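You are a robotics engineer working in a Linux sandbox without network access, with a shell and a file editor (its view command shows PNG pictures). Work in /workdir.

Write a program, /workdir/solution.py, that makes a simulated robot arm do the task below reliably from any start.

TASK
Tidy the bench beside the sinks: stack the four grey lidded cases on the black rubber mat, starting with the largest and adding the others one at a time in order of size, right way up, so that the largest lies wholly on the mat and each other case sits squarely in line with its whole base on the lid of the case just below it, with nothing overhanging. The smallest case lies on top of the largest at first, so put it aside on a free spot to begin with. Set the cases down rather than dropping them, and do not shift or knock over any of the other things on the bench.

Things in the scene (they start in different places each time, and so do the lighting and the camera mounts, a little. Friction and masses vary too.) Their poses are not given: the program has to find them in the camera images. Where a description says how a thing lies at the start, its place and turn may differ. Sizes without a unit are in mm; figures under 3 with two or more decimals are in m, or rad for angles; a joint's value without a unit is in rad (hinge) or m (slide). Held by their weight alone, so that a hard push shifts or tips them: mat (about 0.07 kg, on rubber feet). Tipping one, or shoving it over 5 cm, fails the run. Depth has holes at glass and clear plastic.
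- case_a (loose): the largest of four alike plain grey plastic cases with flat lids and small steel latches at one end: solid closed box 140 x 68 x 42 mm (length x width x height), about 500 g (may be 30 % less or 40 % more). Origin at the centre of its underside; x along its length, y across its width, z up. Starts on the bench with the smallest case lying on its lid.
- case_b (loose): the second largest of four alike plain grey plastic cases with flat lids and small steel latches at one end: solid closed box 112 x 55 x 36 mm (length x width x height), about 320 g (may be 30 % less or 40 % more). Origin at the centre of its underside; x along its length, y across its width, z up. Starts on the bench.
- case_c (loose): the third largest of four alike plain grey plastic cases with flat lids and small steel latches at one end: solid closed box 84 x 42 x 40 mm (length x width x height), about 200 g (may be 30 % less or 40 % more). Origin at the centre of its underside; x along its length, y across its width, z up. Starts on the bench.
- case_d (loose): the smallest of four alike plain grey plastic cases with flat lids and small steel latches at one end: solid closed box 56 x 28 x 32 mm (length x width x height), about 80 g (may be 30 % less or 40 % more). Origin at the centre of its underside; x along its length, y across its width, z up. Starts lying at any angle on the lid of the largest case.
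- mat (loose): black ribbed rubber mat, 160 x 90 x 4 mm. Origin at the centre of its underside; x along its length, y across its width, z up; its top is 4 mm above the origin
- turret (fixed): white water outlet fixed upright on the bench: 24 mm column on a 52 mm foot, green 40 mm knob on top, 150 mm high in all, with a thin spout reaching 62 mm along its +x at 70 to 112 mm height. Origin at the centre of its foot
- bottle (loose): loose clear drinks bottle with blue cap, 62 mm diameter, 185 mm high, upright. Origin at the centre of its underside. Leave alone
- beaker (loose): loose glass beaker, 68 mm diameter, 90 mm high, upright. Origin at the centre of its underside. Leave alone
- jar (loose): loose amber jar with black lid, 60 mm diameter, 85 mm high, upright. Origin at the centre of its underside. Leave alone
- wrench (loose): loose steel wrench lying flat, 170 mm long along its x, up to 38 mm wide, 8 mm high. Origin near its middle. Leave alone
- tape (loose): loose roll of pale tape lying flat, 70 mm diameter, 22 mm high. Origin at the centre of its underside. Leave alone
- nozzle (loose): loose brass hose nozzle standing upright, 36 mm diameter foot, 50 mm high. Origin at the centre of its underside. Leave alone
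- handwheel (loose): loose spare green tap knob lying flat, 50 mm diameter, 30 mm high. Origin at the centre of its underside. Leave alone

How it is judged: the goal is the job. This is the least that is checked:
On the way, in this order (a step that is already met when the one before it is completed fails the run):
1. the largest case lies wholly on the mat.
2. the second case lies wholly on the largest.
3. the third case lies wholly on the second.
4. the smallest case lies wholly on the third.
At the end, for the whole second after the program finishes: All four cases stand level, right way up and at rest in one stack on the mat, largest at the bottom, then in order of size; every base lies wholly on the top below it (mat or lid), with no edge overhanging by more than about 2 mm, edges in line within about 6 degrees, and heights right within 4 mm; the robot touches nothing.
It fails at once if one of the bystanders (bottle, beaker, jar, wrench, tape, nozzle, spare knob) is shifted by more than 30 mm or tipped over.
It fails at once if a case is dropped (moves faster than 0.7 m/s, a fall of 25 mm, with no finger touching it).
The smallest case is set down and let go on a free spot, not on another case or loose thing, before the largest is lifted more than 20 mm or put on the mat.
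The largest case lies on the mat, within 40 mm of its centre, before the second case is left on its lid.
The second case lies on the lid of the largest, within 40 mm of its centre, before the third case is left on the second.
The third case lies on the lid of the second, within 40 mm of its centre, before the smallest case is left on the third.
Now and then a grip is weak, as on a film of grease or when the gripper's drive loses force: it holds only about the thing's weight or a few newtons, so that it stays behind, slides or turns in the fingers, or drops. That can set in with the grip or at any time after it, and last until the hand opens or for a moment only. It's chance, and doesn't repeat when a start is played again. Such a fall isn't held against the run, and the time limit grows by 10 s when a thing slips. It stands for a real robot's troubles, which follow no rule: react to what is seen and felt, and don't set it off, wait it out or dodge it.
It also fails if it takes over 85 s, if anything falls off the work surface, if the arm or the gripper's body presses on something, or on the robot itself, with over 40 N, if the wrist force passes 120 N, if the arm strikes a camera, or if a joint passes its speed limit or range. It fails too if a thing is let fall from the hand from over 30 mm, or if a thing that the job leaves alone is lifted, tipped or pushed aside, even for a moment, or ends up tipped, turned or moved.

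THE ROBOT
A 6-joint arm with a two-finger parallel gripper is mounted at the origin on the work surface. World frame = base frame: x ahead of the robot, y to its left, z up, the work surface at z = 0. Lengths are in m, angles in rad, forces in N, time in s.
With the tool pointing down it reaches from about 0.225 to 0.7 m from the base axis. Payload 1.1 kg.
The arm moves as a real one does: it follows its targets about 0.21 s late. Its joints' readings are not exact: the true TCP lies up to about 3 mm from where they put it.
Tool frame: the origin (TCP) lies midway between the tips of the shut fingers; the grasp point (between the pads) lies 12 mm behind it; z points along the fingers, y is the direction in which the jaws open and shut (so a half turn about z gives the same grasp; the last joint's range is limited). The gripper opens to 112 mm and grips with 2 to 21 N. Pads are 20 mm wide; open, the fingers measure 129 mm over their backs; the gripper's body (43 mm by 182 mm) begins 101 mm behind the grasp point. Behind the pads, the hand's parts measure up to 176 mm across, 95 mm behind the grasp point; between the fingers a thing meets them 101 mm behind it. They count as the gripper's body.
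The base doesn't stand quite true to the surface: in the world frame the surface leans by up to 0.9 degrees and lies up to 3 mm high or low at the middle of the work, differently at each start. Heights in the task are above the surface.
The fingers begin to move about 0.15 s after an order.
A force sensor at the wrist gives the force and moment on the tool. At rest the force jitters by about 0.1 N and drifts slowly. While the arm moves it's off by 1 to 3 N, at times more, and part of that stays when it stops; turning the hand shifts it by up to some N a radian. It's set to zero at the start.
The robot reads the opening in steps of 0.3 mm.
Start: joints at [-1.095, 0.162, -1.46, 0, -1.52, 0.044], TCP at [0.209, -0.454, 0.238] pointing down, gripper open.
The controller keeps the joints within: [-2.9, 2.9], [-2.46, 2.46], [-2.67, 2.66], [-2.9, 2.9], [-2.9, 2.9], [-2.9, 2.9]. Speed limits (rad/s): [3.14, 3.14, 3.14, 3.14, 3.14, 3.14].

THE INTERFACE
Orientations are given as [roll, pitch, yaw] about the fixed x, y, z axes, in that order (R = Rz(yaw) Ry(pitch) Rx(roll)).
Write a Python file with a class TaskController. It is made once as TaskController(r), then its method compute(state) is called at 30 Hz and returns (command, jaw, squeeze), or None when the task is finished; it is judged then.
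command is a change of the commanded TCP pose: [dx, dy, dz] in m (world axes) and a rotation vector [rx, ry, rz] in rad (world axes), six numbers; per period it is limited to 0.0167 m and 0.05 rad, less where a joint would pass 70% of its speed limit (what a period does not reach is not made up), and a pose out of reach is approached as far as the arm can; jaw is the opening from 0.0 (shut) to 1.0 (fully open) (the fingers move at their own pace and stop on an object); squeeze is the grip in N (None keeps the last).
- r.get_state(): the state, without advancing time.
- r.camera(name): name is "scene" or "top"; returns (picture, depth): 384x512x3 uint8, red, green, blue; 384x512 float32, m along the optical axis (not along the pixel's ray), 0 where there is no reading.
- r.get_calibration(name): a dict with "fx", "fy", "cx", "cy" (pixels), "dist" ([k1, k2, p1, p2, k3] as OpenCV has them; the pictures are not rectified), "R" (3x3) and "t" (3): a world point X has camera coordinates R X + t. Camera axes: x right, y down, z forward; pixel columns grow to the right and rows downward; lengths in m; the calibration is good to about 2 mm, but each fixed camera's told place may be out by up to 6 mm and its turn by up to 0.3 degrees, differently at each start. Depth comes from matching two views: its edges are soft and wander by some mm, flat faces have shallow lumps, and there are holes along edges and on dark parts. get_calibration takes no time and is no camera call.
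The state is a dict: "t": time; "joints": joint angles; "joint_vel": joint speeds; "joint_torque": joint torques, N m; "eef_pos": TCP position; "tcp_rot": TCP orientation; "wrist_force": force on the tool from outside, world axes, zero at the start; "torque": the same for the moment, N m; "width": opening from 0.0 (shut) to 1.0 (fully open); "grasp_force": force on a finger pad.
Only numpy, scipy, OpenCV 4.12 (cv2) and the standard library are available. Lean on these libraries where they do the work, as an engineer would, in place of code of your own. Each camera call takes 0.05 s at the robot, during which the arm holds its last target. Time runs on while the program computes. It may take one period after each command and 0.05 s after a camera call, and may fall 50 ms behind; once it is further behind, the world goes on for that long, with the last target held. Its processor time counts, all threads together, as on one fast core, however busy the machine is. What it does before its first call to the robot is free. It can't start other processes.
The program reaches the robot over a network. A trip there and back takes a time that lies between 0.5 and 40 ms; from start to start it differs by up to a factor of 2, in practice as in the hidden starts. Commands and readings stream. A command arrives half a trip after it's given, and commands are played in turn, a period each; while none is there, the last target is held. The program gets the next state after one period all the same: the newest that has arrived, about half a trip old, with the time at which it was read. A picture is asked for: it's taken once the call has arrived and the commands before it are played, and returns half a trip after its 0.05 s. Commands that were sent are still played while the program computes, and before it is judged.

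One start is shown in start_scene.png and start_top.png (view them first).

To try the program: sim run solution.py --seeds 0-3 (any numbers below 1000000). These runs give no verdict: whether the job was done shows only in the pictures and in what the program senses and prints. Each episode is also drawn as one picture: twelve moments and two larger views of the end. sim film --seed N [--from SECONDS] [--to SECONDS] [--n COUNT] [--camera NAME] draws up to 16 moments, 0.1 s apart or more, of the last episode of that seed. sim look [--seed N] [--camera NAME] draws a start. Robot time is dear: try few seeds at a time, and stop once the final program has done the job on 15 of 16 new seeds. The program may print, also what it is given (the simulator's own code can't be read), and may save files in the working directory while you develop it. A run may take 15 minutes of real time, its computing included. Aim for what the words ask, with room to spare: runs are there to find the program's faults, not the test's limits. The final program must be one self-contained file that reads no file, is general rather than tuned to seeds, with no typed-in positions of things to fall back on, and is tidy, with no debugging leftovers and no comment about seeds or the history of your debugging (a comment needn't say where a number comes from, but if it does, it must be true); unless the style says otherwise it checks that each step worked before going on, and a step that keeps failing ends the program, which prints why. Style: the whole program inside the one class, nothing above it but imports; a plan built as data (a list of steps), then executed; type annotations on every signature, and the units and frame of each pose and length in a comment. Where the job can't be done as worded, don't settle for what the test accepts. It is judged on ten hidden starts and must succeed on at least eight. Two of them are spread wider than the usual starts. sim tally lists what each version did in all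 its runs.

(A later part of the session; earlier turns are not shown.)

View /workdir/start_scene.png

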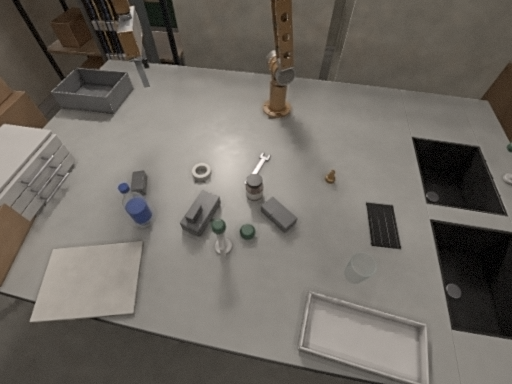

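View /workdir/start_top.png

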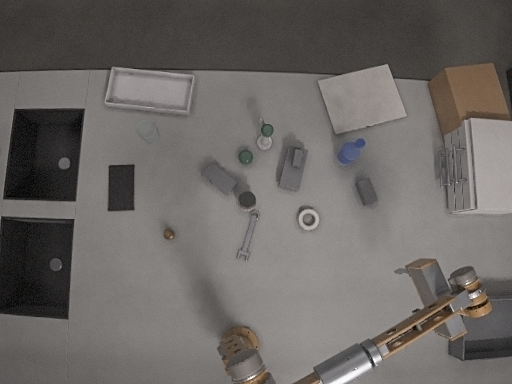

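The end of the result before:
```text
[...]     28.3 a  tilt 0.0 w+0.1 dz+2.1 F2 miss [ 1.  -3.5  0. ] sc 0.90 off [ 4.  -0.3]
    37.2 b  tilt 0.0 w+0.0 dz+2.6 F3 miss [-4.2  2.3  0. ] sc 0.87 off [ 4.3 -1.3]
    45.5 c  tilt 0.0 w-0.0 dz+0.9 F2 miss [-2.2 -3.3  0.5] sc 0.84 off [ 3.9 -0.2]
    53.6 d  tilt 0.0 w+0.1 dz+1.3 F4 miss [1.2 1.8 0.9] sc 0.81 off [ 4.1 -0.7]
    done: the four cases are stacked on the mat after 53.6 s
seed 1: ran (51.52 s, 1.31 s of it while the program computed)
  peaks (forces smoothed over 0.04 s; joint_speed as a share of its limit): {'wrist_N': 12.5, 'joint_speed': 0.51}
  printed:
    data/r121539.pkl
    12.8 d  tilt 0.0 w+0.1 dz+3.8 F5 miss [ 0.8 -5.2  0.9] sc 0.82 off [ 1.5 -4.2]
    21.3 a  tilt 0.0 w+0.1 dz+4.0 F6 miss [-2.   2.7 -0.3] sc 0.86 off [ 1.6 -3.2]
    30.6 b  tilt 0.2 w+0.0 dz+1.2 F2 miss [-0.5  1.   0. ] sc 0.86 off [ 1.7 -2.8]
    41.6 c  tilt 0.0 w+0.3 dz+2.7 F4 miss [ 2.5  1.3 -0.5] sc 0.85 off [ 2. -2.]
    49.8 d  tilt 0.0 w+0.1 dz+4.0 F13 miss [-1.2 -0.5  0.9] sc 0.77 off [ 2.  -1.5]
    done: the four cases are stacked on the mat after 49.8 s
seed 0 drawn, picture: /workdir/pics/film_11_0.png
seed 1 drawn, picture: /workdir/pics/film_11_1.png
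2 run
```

View /workdir/pics/film_11_0.png

```bash
cd /workdir; cat > lg.py <<'E'
import pickle,sys,numpy as np
np.set_printoptions(precision=1,suppress=True,linewidth=200,floatmode='fixed')
d=pickle.load(open(sys.argv[1],'rb'));k=int(sys.argv[4]) if len(sys.argv)>4 else 2
for st,h,m,o,held in d['log'][::k]:
    if float(sys.argv[2])<=st['t']<=float(sys.argv[3]): print('%.2f'%st['t'],h[:3]*1e3,(m-h)*[1e3,1e3,1e3,57.3,57.3],st['wrist_force'],'%.0f %.1f %.1f'%(o*1e3,st['width']*112,st['grasp_force']))
E
python3 lg.py data/r74746.pkl 3.5 6.2 3; echo; python3 lg.py data/r74746.pkl 19.5 27.6 2;echo; python3 lg.py data/r74746.pkl 34 36.5 2
```

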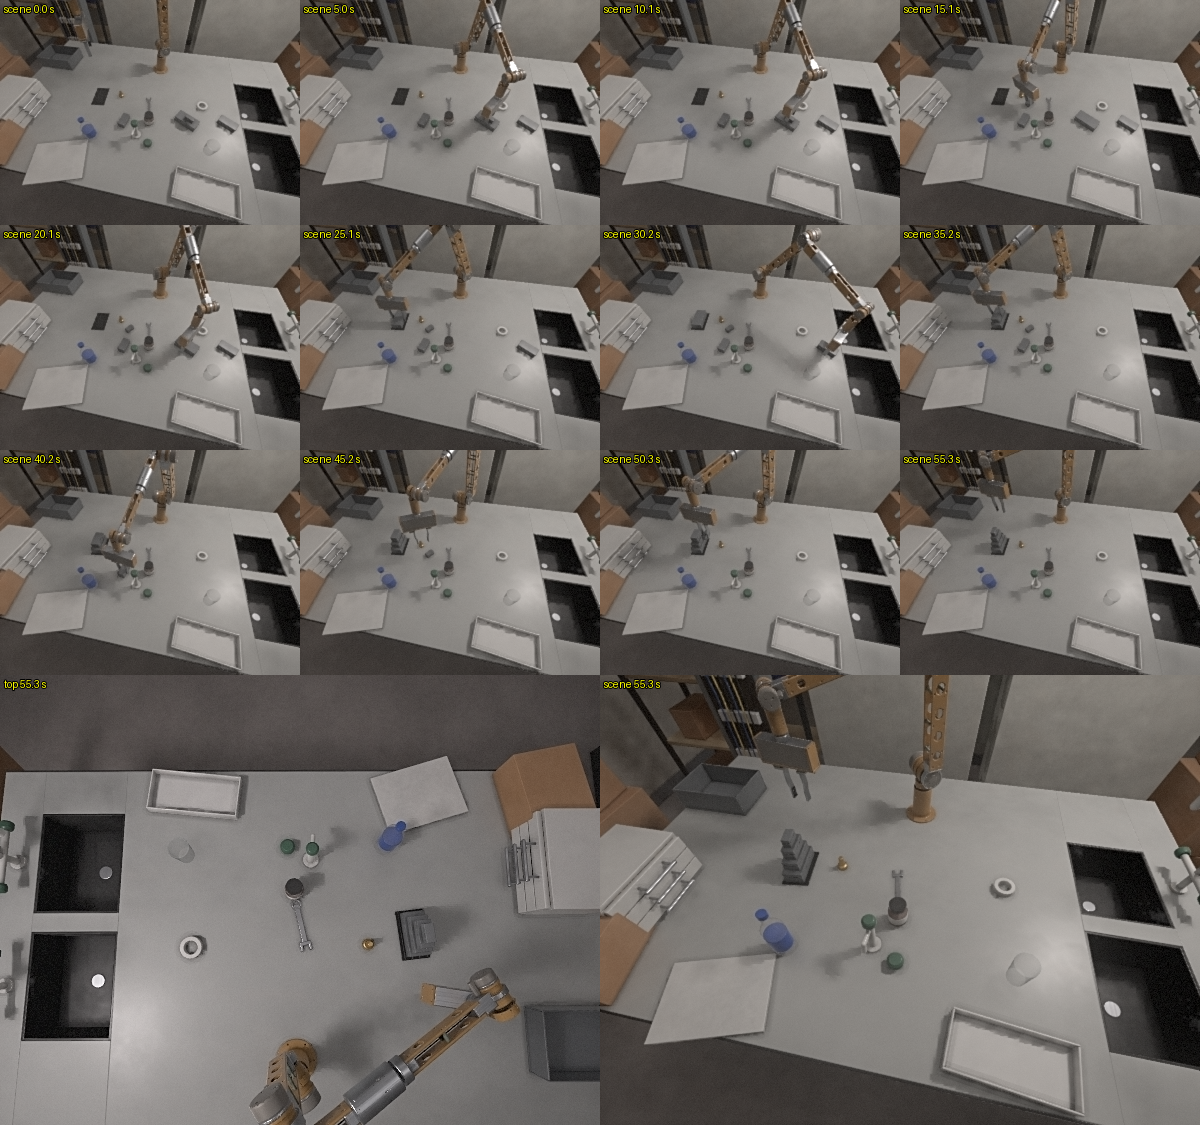

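```text
3.52 [487.7 239.9 104.1] [-42.6 -73.3  -0.5   8.4  -0.1] [ 1.6 -0.2 -0.9] 56 55.9 0.0
3.62 [495.1 245.9 104.1] [-32.7 -45.9   2.0   6.6   0.1] [ 0.3 -0.4 -1.5] 56 55.9 0.0
3.73 [496.0 246.5 104.1] [-19.5 -23.1   2.6   3.6   0.1] [ 0.1 -0.1 -0.0] 56 55.9 0.0
3.83 [496.0 246.5 104.1] [-10.0  -9.5   2.4   1.5   0.1] [ 2.0 -0.5  0.0] 56 55.9 0.0
3.92 [496.0 246.5 104.1] [-5.5 -3.6  2.2  0.5  0.1] [ 0.7 -0.2 -0.4] 56 55.9 0.0
4.03 [496.0 246.5 104.1] [-3.6 -1.4  2.0  0.1 -0.0] [ 0.7 -0.1 -0.1] 56 55.9 0.0
4.12 [496.0 246.5  97.7] [-2.8 -0.7  8.3 -0.1 -0.0] [ 0.9 -0.8 -0.1] 56 55.9 0.0
4.22 [496.0 246.5  83.0] [-2.5 -0.6 22.5 -0.1 -0.1] [ 1.1 -0.9  0.1] 56 55.9 0.0
4.33 [496.0 246.5  68.1] [-1.7 -0.1 34.6 -0.2 -0.0] [ 0.4 -0.7  0.4] 56 55.9 0.0
4.42 [496.0 246.5  54.9] [ 0.4  1.0 37.8 -0.2  0.3] [ 1.2 -0.2  0.0] 56 55.9 0.0
4.53 [496.0 246.5  52.0] [-0.8  0.4 26.9 -0.2  0.1] [ 1.3 -0.0 -0.3] 56 55.9 0.0
4.62 [496.0 246.5  52.0] [-1.7 -0.1 13.9 -0.2 -0.1] [ 1.2 -1.2 -0.5] 56 55.9 0.0
4.72 [496.0 246.5  52.0] [-2.2 -0.4  6.5 -0.2 -0.1] [ 1.2 -0.6 -0.4] 56 55.9 0.0
4.83 [496.0 246.5  52.0] [-2.1 -0.3  3.7 -0.2 -0.1] [ 0.9 -0.7 -0.5] 0 55.9 0.0
4.92 [496.0 246.5  52.0] [-2.0 -0.2  2.7 -0.1 -0.1] [ 0.9 -0.8 -0.2] 0 55.9 0.0
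5.03 [496.0 246.5  52.0] [-2.0 -0.2  2.3 -0.1 -0.1] [ 0.8 -0.6 -0.4] 0 53.1 0.0
5.12 [496.0 246.5  52.0] [-2.0 -0.2  2.1 -0.1 -0.1] [ 0.4 -0.8 -0.3] 0 41.4 0.0
5.22 [496.0 246.5  52.0] [-2.0 -0.3  2.0 -0.1 -0.1] [ 1.4 -0.9 -0.1] 0 28.1 0.6
5.33 [496.0 246.5  53.0] [-2.0 -0.2  1.0 -0.1 -0.1] [ 1.1 -0.9 -0.1] 0 28.1 21.0
5.42 [496.0 246.5  62.7] [-2.0 -0.2 -8.7 -0.1 -0.1] [ 0.8 -0.9  0.4] 0 28.1 11.8
5.53 [496.0 246.5  76.3] [ -2.7  -0.5 -22.3  -0.1  -0.2] [ 1.1 -1.0  0.2] 0 28.1 1.6
5.62 [496.0 246.5  79.0] [ -5.5  -1.9 -22.2  -0.1  -0.6] [ 0.4 -0.6 -1.1] 0 28.1 1.5
5.72 [496.0 246.5  79.0] [ -4.7  -1.3 -11.9  -0.1  -0.5] [ 1.6 -1.3  0.6] 0 28.1 1.5
5.83 [494.6 241.4  81.0] [-1.7  4.7 -6.3 -1.2 -0.2] [ 1.6 -1.6  1.7] 0 23.6 1.2
5.92 [494.6 241.4  87.5] [-1.4  5.0 -9.1 -1.1 -0.1] [ 1.4 -0.5  0.2] 0 3.6 0.0
6.03 [494.6 241.4 106.7] [ -1.5   3.4 -25.0  -0.7  -0.0] [ 1.2 -0.1  0.2] 0 0.6 0.0
6.12 [494.6 241.4 133.1] [ -3.2   1.1 -46.5  -0.4  -0.2] [ 0.8 -0.5 -1.1] 0 0.6 0.0

19.50 [492.6 236.3  50.1] [ 2.6  1.8 37.1  0.0 -0.4] [-1.0 -1.4  0.2] 96 94.5 0.0
19.57 [492.6 236.3  40.4] [ 1.9  1.3 38.0  0.0 -0.2] [-1.3 -2.3  0.2] 96 95.6 0.0
19.63 [492.6 236.3  30.6] [ 0.9  0.6 38.2  0.0 -0.0] [-2.1 -1.0  0.2] 96 95.9 0.0
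19.70 [492.6 236.3  20.8] [ 0.3  0.2 38.2  0.0  0.1] [-1.6 -2.4 -0.6] 96 95.9 0.0
19.77 [492.6 236.3  12.8] [ 0.1 -0.1 36.4  0.0  0.1] [-1.6 -2.2  0.3] 96 95.9 0.0
19.83 [492.6 236.3  10.0] [ 0.2 -0.2 29.6 -0.0  0.1] [-2.3 -2.2 -0.7] 96 95.9 0.0
19.90 [492.6 236.3  10.0] [ 0.5 -0.2 20.0 -0.0  0.1] [-2.8 -2.3 -0.0] 96 95.9 0.0
19.97 [492.6 236.3  10.0] [ 0.7 -0.2 12.0 -0.0 -0.0] [-1.6 -2.6 -0.0] 96 95.9 0.0
20.03 [492.6 236.3  10.0] [ 0.4 -0.4  6.6 -0.0  0.0] [-1.7 -2.0 -0.5] 96 95.9 0.0
20.10 [492.6 236.3  10.0] [ 0.3 -0.4  3.6 -0.0  0.0] [-1.5 -2.2 -0.2] 0 95.9 0.0
20.17 [492.6 236.3  10.0] [ 0.4 -0.3  2.0 -0.0  0.0] [-1.7 -2.0  0.1] 0 95.9 0.0
20.23 [492.6 236.3  10.0] [ 0.5 -0.3  1.3 -0.0 -0.0] [-1.7 -2.0 -0.2] 0 95.9 0.0
20.30 [492.6 236.3  10.0] [ 0.6 -0.2  0.9 -0.0 -0.0] [-1.7 -1.9  0.2] 0 93.1 0.0
20.37 [492.6 236.3  10.0] [ 0.5 -0.2  0.6 -0.0 -0.0] [-1.8 -2.2  0.3] 0 85.6 0.0
20.43 [492.6 236.3  10.0] [ 0.0 -0.1  0.4 -0.1 -0.0] [-3.0  0.7  0.2] 0 77.0 0.0
20.50 [492.6 236.3  10.0] [-2.7  0.3  0.3 -0.1  0.3] [-6.9  1.1  1.4] 0 68.4 5.6
20.57 [492.6 236.3  10.0] [-2.4  0.2  0.3 -0.1  0.2] [-2.9 -1.9  2.4] 0 68.1 20.9
20.63 [492.6 236.3  12.5] [-2.4  0.2 -2.2 -0.1  0.2] [-3.8 -1.9  2.7] 0 68.1 20.9
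20.70 [492.6 236.3  19.8] [-2.3  0.2 -9.5 -0.1  0.2] [-4.5 -1.9  3.7] 0 68.1 20.9
20.77 [492.6 236.3  31.7] [ -1.9   0.3 -21.4   0.1   0.2] [-4.1 -1.5  3.8] 0 68.1 20.9
20.83 [492.6 236.3  41.5] [ -1.9   0.3 -31.1   0.1   0.2] [-2.4 -0.5 -0.2] 0 68.1 20.9
20.90 [492.6 236.3  45.9] [ -2.0  -0.9 -34.9  -0.1   0.3] [ 0.3 -1.3 -8.7] 0 68.1 20.9
20.97 [492.6 236.3  47.0] [ -5.5  -3.5 -30.5  -0.3   0.9] [-1.3 -2.8 -7.9] 0 68.1 20.9
21.03 [492.6 236.3  47.0] [ -5.6  -4.0 -22.3  -0.3   1.0] [-2.8 -2.2 -6.9] 0 68.1 20.9
21.10 [491.6 235.8  46.9] [ -0.9  -1.6 -13.5  -0.2   0.4] [-1.1 -1.8 -4.9] 0 68.1 20.9
21.17 [486.9 233.4  46.4] [ 6.7  2.8 -6.6  0.1 -0.1] [ 0.0 -1.3 -4.9] 0 68.1 20.9
21.23 [476.8 228.2  45.2] [16.1  8.5 -2.1  0.6 -0.0] [-0.7 -1.9 -5.3] 0 68.1 20.9
21.30 [461.7 220.2  43.5] [30.2 16.0  1.6  1.3 -0.0] [-1.9 -0.9 -6.4] 0 68.1 20.9
21.37 [442.1 208.6  41.2] [48.6 26.1  5.8  2.2 -0.3] [ 0.2 -0.7 -5.2] 0 68.1 20.9
21.43 [419.2 193.5  40.0] [64.7 37.3  7.3  2.9 -0.3] [-0.5 -0.8 -5.7] 0 68.1 20.9
21.50 [396.9 176.8  40.0] [75.8 48.2  6.3  3.7 -0.3] [-0.2 -1.0 -6.7] 0 68.1 20.9
21.57 [375.6 158.7  40.0] [81.4 58.2  5.2  4.3 -0.3] [-0.1  0.1 -6.8] 0 68.1 20.9
21.63 [355.7 139.2  40.0] [82.7 66.2  4.6  4.9 -0.3] [-0.9 -0.4 -6.5] 0 68.1 20.9
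21.70 [337.1 118.4  40.0] [81.5 72.5  4.4  5.2 -0.3] [-2.3 -1.6 -6.0] 0 68.1 20.9
21.77 [319.9  96.3  40.0] [78.4 78.1  4.6  5.4 -0.3] [-1.4  0.3 -4.9] 0 68.1 20.9
21.83 [304.4  73.1  40.1] [74.1 83.1  4.7  5.6 -0.3] [-0.0 -0.4 -5.6] 0 68.1 20.9
21.90 [290.6  48.9  41.4] [68.7 87.2  3.6  5.7 -0.2] [-2.3 -0.8 -5.2] 0 68.1 20.9
21.97 [278.6  24.1  45.6] [62.0 90.4 -0.4  5.8 -0.1] [-2.8 -0.3 -5.3] 0 68.1 20.9
22.03 [268.4  -1.2  48.8] [55.2 92.9 -3.6  5.9 -0.0] [-3.0 -0.6 -5.6] 0 68.1 20.9
22.10 [259.6 -27.7  49.0] [49.1 95.9 -2.7  6.0 -0.0] [-2.1 -2.4 -4.9] 0 68.1 20.9
22.17 [252.6 -54.7  49.0] [43.0 98.7 -0.7  6.1 -0.1] [-2.7 -0.4 -6.8] 0 68.1 20.9
22.23 [247.3 -82.1  49.0] [ 37.2 101.4   1.1   6.2  -0.1] [-3.4 -2.0 -4.5] 0 68.1 20.9
22.30 [ 243.8 -107.9   51.0] [ 31.0 101.8   0.2   6.2  -0.1] [-1.6 -0.2 -6.1] 0 68.1 20.9
22.37 [ 242.1 -128.7   56.7] [24.6 96.8 -5.2  5.9 -0.1] [-2.5  0.8 -6.5] 0 68.1 20.9
22.43 [ 241.2 -152.0   67.6] [ 18.7  94.1 -15.7   5.7  -0.1] [-2.3 -0.4 -6.2] 0 68.1 20.9
22.50 [ 241.5 -176.3   79.6] [ 12.7  93.2 -27.1   5.5  -0.2] [-2.4 -1.6 -6.5] 0 68.1 20.9
22.57 [ 242.7 -197.7   86.5] [  5.8  91.0 -30.5   5.0  -0.0] [-2.7 -1.3 -6.0] 0 68.1 20.9
22.63 [ 245.4 -222.6   88.9] [ -1.2  94.0 -26.2   5.2   0.1] [-4.5 -1.8 -6.5] 0 68.1 20.9
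22.70 [ 249.8 -250.2   88.9] [ -6.0  98.4 -17.6   5.9   0.0] [-2.2 -0.7 -4.8] 0 68.1 20.9
22.77 [ 255.9 -277.3   86.3] [-11.3 102.4  -7.0   6.3  -0.0] [-2.8 -1.5 -4.2] 0 68.1 20.9
22.83 [ 263.5 -303.3   79.6] [-17.1 104.9   5.0   6.7  -0.0] [-1.3  0.1 -6.2] 0 68.1 20.9
22.90 [ 272.5 -327.8   69.7] [-22.7 105.1  18.0   7.3   0.0] [-2.7  0.4 -4.9] 0 68.1 20.9
22.97 [ 283.7 -351.8   61.3] [-29.2 103.2  26.8   7.7   0.0] [-4.3 -0.9 -5.8] 0 68.1 20.9
23.03 [ 297.2 -374.1   52.4] [-36.9  99.0  32.9   8.2  -0.0] [-3.2 -0.6 -4.8] 0 68.1 20.9
23.10 [ 311.0 -391.2   46.0] [-44.4  90.0  33.9   8.4   0.0] [-3.5  0.3 -5.3] 0 68.1 20.9
23.17 [ 325.9 -403.7   44.1] [-50.7  77.7  28.8   8.7   0.1] [-3.6 -0.1 -5.8] 0 68.1 20.9
23.23 [ 340.9 -410.1   44.0] [-54.7  60.7  21.3   9.0   0.0] [-3.2 -0.7 -6.0] 0 68.1 20.9
23.30 [ 354.7 -410.4   44.0] [-55.6  39.9  14.6   8.9  -0.0] [-1.6 -2.4 -5.4] 0 68.1 20.9
23.37 [ 367.6 -404.9   44.0] [-55.7  18.2   9.8   8.7  -0.0] [-1.3 -1.1 -5.9] 0 68.1 20.9
23.43 [ 378.9 -394.2   44.0] [-53.9  -4.3   6.7   8.3  -0.1] [-2.1 -2.0 -5.3] 0 68.1 20.9
23.50 [ 385.2 -385.1   44.0] [-47.1 -19.5   4.8   7.0  -0.1] [-2.2 -1.1 -7.1] 0 68.1 20.9
23.57 [ 387.9 -380.8   44.0] [-36.8 -24.3   3.6   5.4  -0.1] [-0.3 -2.2 -6.4] 0 68.1 20.9
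23.63 [ 388.5 -379.8   44.0] [-25.7 -20.9   2.9   3.6  -0.1] [-0.4 -0.9 -6.4] 0 68.1 20.9
23.70 [ 388.5 -379.8   44.0] [-15.9 -14.1   2.4   2.3  -0.1] [-2.8 -0.8 -5.8] 0 68.1 20.9
23.77 [ 388.5 -379.8   44.0] [-7.8 -6.8  2.0  1.6 -0.2] [ 0.4  2.5 -5.4] 0 68.1 20.9
23.83 [ 388.5 -379.8   44.0] [-4.8 -3.9  1.8  0.9 -0.1] [-0.9 -0.5 -6.0] 0 68.1 20.9
23.90 [ 388.5 -379.8   41.2] [-2.7 -1.9  4.3  0.4 -0.1] [-1.1  0.1 -6.2] 0 68.1 20.9
23.97 [ 388.5 -379.8   34.0] [-1.6 -1.1 11.3  0.2 -0.1] [-1.6 -0.3 -6.3] 0 68.1 20.9
24.03 [ 388.5 -379.8   26.2] [-1.1 -0.6 18.5  0.1 -0.1] [-1.9 -0.5 -6.0] 0 68.1 20.9
24.10 [ 388.5 -379.8   20.9] [-0.8 -0.5 21.8  0.0  0.0] [-1.6 -0.2 -5.8] 0 68.1 20.9
24.17 [ 388.5 -379.8   20.0] [-0.1 -0.8 19.4 -0.0  0.0] [-2.1 -0.1 -5.1] 0 68.1 20.9
24.23 [ 388.5 -379.8   20.0] [ 1.6 -2.2 13.9 -0.0 -0.2] [-0.8 -0.2 -5.8] 0 68.1 20.9
24.30 [ 388.5 -379.8   20.0] [ 1.9 -2.3  8.7 -0.0 -0.2] [-1.0 -1.0 -6.4] 0 68.1 20.9
24.37 [ 388.5 -379.8   20.0] [ 0.3 -0.8  4.6 -0.0 -0.0] [-1.9 -0.3 -6.3] 0 68.1 20.9
24.43 [ 388.5 -379.8   20.0] [-1.0  0.6  2.4 -0.0  0.2] [-2.3 -0.3 -5.6] 0 68.1 20.9
24.50 [ 388.5 -379.8   19.6] [-0.7  0.4  1.5 -0.0  0.1] [-2.1 -0.8 -6.4] 0 68.1 20.9
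24.57 [ 388.5 -379.8   18.8] [ 0.1 -0.3  2.0 -0.0  0.0] [-1.6  0.0 -5.7] 0 68.1 20.9
24.63 [ 388.5 -379.8   18.0] [ 1.0 -1.1  2.6 -0.0 -0.1] [-1.8 -0.0 -6.1] 0 68.1 20.9
24.70 [ 388.5 -379.8   17.2] [ 1.1 -1.0  3.2  0.0 -0.1] [-2.2 -0.2 -5.8] 0 68.1 20.9
24.77 [ 388.5 -379.8   16.4] [ 0.6 -0.6  3.2  0.0 -0.1] [-2.3 -0.4 -6.1] 0 68.1 20.9
24.83 [ 388.5 -379.8   15.6] [ 0.2 -0.2  3.2  0.0 -0.0] [-1.9 -0.0 -6.0] 0 68.1 20.9
24.90 [ 388.5 -379.8   14.8] [ 0.1 -0.1  3.2  0.0  0.0] [-1.9 -0.3 -6.0] 0 68.1 20.9
24.97 [ 388.5 -379.8   14.0] [ 0.1 -0.1  3.2  0.0  0.0] [-2.0 -0.2 -5.8] 0 68.1 20.9
25.03 [ 388.5 -379.8   13.2] [ 0.1 -0.1  3.2  0.0 -0.0] [-1.5 -0.4 -6.3] 0 68.1 20.9
25.10 [ 388.5 -379.8   12.4] [ 0.2 -0.2  3.7 -0.0 -0.0] [-1.7 -0.7 -4.3] 0 68.1 20.9
25.17 [ 388.5 -379.8   16.1] [ 0.2 -0.2 -0.0 -0.0  0.0] [-1.4 -0.6 -2.9] 84 68.1 20.9
25.23 [ 388.5 -379.8   16.1] [ 0.2 -0.2 -0.0 -0.0  0.0] [-1.2 -0.8 -1.7] 84 68.1 20.9
25.30 [ 388.5 -379.8   16.1] [ 0.2 -0.2 -0.0 -0.0  0.0] [-1.3 -0.7 -1.7] 84 68.1 20.9
25.37 [ 388.5 -379.8   16.1] [ 0.2 -0.2 -0.0  0.0  0.0] [-1.7 -0.2 -0.5] 84 68.7 0.0
25.43 [ 388.5 -379.8   16.1] [ 0.8 -0.8  0.2  0.2 -0.1] [-1.8 -0.5  0.1] 84 74.5 0.0
25.50 [ 388.5 -379.8   17.3] [ 1.4 -1.4 -0.9  0.1 -0.2] [-1.6 -0.4  0.5] 84 81.5 0.0
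25.57 [ 388.5 -379.8   22.5] [ 0.9 -0.9 -6.4  0.1 -0.1] [-1.4 -0.9 -0.7] 84 83.4 0.0
25.63 [ 388.5 -379.8   33.9] [ -0.2   0.1 -17.7   0.1   0.1] [-1.7 -0.8  0.1] 84 84.0 0.0
25.70 [ 388.5 -379.8   50.6] [ -0.7   0.5 -34.2   0.1   0.1] [-1.9 -0.9  0.1] 84 84.0 0.0
25.77 [ 388.5 -379.5   64.7] [ -0.9   0.5 -45.5   0.0   0.1] [-1.4 -0.3  0.1] 84 84.2 0.0
25.83 [ 389.0 -377.0   72.6] [ -2.4  -1.1 -45.8  -0.3   0.3] [-1.4 -0.8 -0.4] 84 84.2 0.0
25.90 [ 390.2 -370.2   75.6] [ -3.7  -7.7 -37.2  -1.2   0.3] [-1.7 -0.3 -0.6] 84 84.2 0.0
25.97 [ 392.3 -357.5   76.1] [ -4.8 -21.0 -25.7  -2.7   0.2] [-2.1 -0.6  1.1] 84 84.2 0.0
26.03 [ 394.8 -339.1   76.7] [ -6.3 -39.4 -16.3  -4.4  -0.0] [-1.2 -1.5  0.9] 84 84.2 0.0
26.10 [ 397.6 -315.0   78.2] [ -9.6 -60.3 -10.6  -6.1   0.0] [-2.7 -2.4  1.3] 84 84.2 0.0
26.17 [ 400.3 -287.3   79.0] [ -8.8 -79.2  -6.0  -7.0  -0.2] [-1.6 -2.0 -0.5] 84 84.2 0.0
26.23 [ 402.8 -259.6   79.0] [ -9.0 -92.3  -3.3  -7.4  -0.1] [-1.9 -1.8 -0.1] 84 84.2 0.0
26.30 [ 405.1 -231.8   78.7] [  -8.6 -100.6   -1.0   -7.3   -0.1] [-1.4 -1.0 -0.7] 84 84.2 0.0
26.37 [ 407.3 -204.1   76.7] [  -7.4 -105.3    2.6   -7.1   -0.1] [-1.6 -3.0  0.5] 84 84.2 0.0
26.43 [ 409.3 -176.6   73.0] [  -6.2 -107.6    7.1   -6.8   -0.1] [-1.2 -2.9 -0.3] 84 84.2 0.0
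26.50 [ 411.3 -148.9   70.5] [  -5.2 -108.8    9.7   -6.4   -0.1] [-1.8 -0.5  0.8] 84 84.2 0.0
26.57 [ 413.2 -121.1   70.0] [  -4.2 -109.2    9.1   -6.1   -0.1] [-1.3 -2.1 -0.3] 84 84.2 0.0
26.63 [415.1 -93.3  70.0] [  -3.4 -108.9    7.1   -5.8   -0.1] [-2.5  0.5  0.5] 84 84.2 0.0
26.70 [416.9 -65.5  70.0] [  -2.7 -107.9    5.1   -5.5   -0.1] [-2.2  0.2 -0.6] 84 84.2 0.0
26.77 [418.7 -37.7  70.0] [  -2.6 -108.1    3.7   -5.2   -0.1] [-2.4 -2.0 -0.5] 84 84.2 0.0
26.83 [420.5  -9.9  70.0] [  -2.5 -108.2    2.9   -5.0   -0.1] [-4.4 -1.1 -1.0] 84 84.2 0.0
26.90 [422.3  17.8  70.0] [  -2.4 -108.2    2.4   -4.9   -0.1] [-2.6 -0.9 -0.9] 84 84.2 0.0
26.97 [424.1  45.6  70.0] [  -2.3 -108.3    2.2   -4.9   -0.2] [-2.8 -1.9  0.9] 84 84.2 0.0
27.03 [425.9  73.4  70.0] [  -2.4 -108.3    2.0   -4.8   -0.2] [-2.3 -2.2  0.8] 84 84.2 0.0
27.10 [427.6 101.2  70.0] [  -2.6 -108.5    1.8   -4.8   -0.2] [ 0.7 -1.1 -0.3] 84 84.2 0.0
27.17 [429.4 129.0  70.0] [  -4.9 -108.7    1.4   -4.9   -0.0] [-2.7 -1.8  0.1] 84 84.2 0.0
27.23 [431.2 156.8  70.0] [  -6.7 -109.2    1.3   -4.9    0.2] [-1.5 -1.2 -1.1] 84 84.2 0.0
27.30 [433.0 184.6  70.0] [  -6.6 -109.5    1.4   -5.0    0.1] [-1.0 -1.8 -1.8] 84 84.2 0.0
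27.37 [434.9 212.4  70.0] [  -6.4 -109.7    1.6   -5.1    0.1] [-2.2 -1.0 -0.9] 84 84.2 0.0
27.43 [436.8 240.2  70.0] [  -6.3 -109.8    1.7   -5.2    0.0] [-2.0 -2.1  0.4] 84 84.2 0.0
27.50 [438.7 268.0  70.0] [  -6.2 -109.8    1.9   -5.3   -0.0] [-1.5 -0.1  1.7] 84 84.2 0.0
27.57 [440.8 295.8  70.1] [  -6.4 -109.8    1.9   -5.4   -0.1] [-1.8 -0.8 -0.2] 84 84.2 0.0

34.00 [ 389.1 -380.2   86.0] [ 7.4 -4.5  2.6  1.2  0.1] [-2.8 -0.4 -1.7] 0 55.0 21.0
34.07 [ 389.1 -380.2   85.1] [ 3.5 -3.6  3.0  0.6  0.1] [-1.8 -0.7 -3.7] 0 55.0 21.0
34.13 [ 389.1 -380.2   79.8] [ 1.6 -2.6  7.9  0.3  0.0] [-2.0 -0.8 -3.2] 0 55.0 21.0
34.20 [ 389.1 -380.2   72.0] [ 0.7 -1.7 15.1  0.1  0.0] [-1.6 -0.5 -3.3] 0 55.0 21.0
34.27 [ 389.1 -380.2   64.8] [ 0.6 -1.2 21.0  0.1 -0.0] [-1.4 -0.8 -2.8] 0 55.0 21.0
34.33 [ 389.1 -380.2   62.0] [ 1.0 -0.7 21.3  0.1 -0.1] [-1.4 -0.4 -3.3] 0 55.0 21.0
34.40 [ 389.1 -380.2   62.0] [ 1.7 -0.2 17.1  0.2 -0.2] [-1.7 -0.9 -3.0] 0 55.0 21.0
34.47 [ 389.1 -380.2   62.0] [ 2.5  0.7 11.3  0.2 -0.2] [-0.9 -0.0 -3.8] 0 55.0 21.0
34.53 [ 389.1 -380.2   62.0] [ 2.3  0.4  6.6  0.2 -0.2] [-2.2 -0.2 -3.5] 0 55.0 21.0
34.60 [ 389.1 -380.2   62.0] [ 1.5  0.3  3.8  0.1 -0.2] [-1.8 -0.8 -3.2] 0 55.0 21.0
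34.67 [ 389.1 -380.2   62.0] [ 1.1  0.5  2.2  0.1 -0.1] [-1.4 -0.0 -2.7] 0 55.0 21.0
34.73 [ 389.1 -380.2   61.6] [ 1.1  0.6  1.7  0.1 -0.1] [-1.5 -0.5 -2.9] 0 55.0 21.0
34.80 [ 389.1 -380.2   60.8] [ 1.5  0.7  2.1  0.1 -0.1] [-1.5 -0.1 -3.3] 0 55.0 21.0
34.87 [ 389.1 -380.2   60.0] [ 1.2  0.6  2.6  0.1 -0.1] [-1.7 -0.2 -2.9] 0 55.0 21.0
34.93 [ 389.1 -380.2   59.2] [ 0.9  0.4  2.9  0.1 -0.1] [-1.3 -0.2 -3.3] 0 55.0 21.0
35.00 [ 389.1 -380.2   58.4] [ 0.7  0.3  3.1  0.1 -0.0] [-1.5 -0.5 -3.5] 0 55.0 21.0
35.07 [ 389.1 -380.2   57.6] [ 0.4  0.2  3.1  0.0 -0.0] [-1.5 -0.5 -3.4] 0 55.0 21.0
35.13 [ 389.1 -380.2   56.8] [ 0.2  0.2  3.1  0.0 -0.0] [-1.0 -0.6 -3.4] 0 55.0 21.0
35.20 [ 389.1 -380.2   56.0] [ 0.1  0.1  3.1 -0.0 -0.0] [-1.8 -0.3 -3.3] 0 55.0 21.0
35.27 [ 389.1 -380.2   55.2] [ 0.1  0.1  3.5 -0.0  0.0] [-1.5 -0.6 -2.1] 0 55.0 21.0
35.33 [ 389.1 -380.2   54.4] [ 0.1  0.1  4.2 -0.0  0.0] [-1.6 -0.2 -0.8] 0 55.0 21.0
35.40 [ 389.1 -380.2   58.6] [ 0.1  0.1 -0.0 -0.0  0.0] [-1.3 -0.2  0.5] 71 55.0 21.0
35.47 [ 389.1 -380.2   58.6] [ 0.1  0.0 -0.0 -0.0  0.0] [-2.2  0.3  2.7] 71 55.0 21.0
35.53 [ 389.1 -380.2   58.6] [ 0.1  0.1 -0.0 -0.0  0.0] [-2.1  0.4  2.7] 71 55.0 21.0
35.60 [ 389.1 -380.2   58.6] [ 0.1 -0.1 -0.1 -0.0  0.0] [-2.2  0.4  0.9] 71 55.6 0.0
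35.67 [ 389.1 -380.2   58.6] [ 1.2 -1.4 -0.5  0.1 -0.2] [-1.5 -0.6  0.2] 71 61.4 0.0
35.73 [ 389.1 -380.2   59.8] [ 0.8 -0.9 -1.7  0.1 -0.1] [-1.6 -0.3  0.2] 71 68.4 0.0
35.80 [ 389.1 -380.2   64.9] [-0.2 -0.2 -6.8  0.1  0.0] [-1.7 -0.6  0.2] 71 70.3 0.0
35.87 [ 389.1 -380.2   76.1] [ -0.6   0.3 -18.1   0.1   0.1] [-1.9 -0.4  0.1] 71 70.9 0.0
35.93 [ 389.2 -380.2   91.9] [ -0.6   0.3 -33.9   0.0   0.1] [-2.2 -0.6  0.0] 71 70.9 0.0
36.00 [ 389.3 -379.4  103.9] [ -2.3   0.9 -44.0  -0.1   0.3] [-1.6 -0.6 -0.3] 71 71.2 0.0
36.07 [ 389.9 -375.8  109.9] [ -4.3  -1.4 -42.6  -0.5   0.6] [-1.3  0.7 -0.2] 71 71.2 0.0
36.13 [ 391.5 -367.1  111.8] [ -4.6 -11.2 -33.3  -1.5   0.4] [-2.7 -0.7  0.3] 71 71.2 0.0
36.20 [ 394.0 -352.9  112.0] [ -5.4 -26.8 -22.3  -3.1   0.1] [-2.0 -1.5  0.3] 71 71.2 0.0
36.27 [ 397.5 -333.3  112.0] [ -9.6 -45.0 -13.6  -5.2   0.0] [-2.3 -1.0  0.2] 71 71.2 0.0
36.33 [ 401.9 -308.5  112.0] [-13.5 -65.2  -7.0  -7.5   0.0] [-3.1 -2.5  0.8] 71 71.2 0.0
36.40 [ 406.8 -281.3  112.0] [-14.5 -82.1  -2.5  -9.3  -0.1] [-1.7  0.1 -0.5] 71 71.2 0.0
36.47 [ 411.6 -254.2  111.3] [-16.2 -93.5   0.1 -10.7  -0.1] [-1.9 -1.6  0.0] 71 71.2 0.0
```

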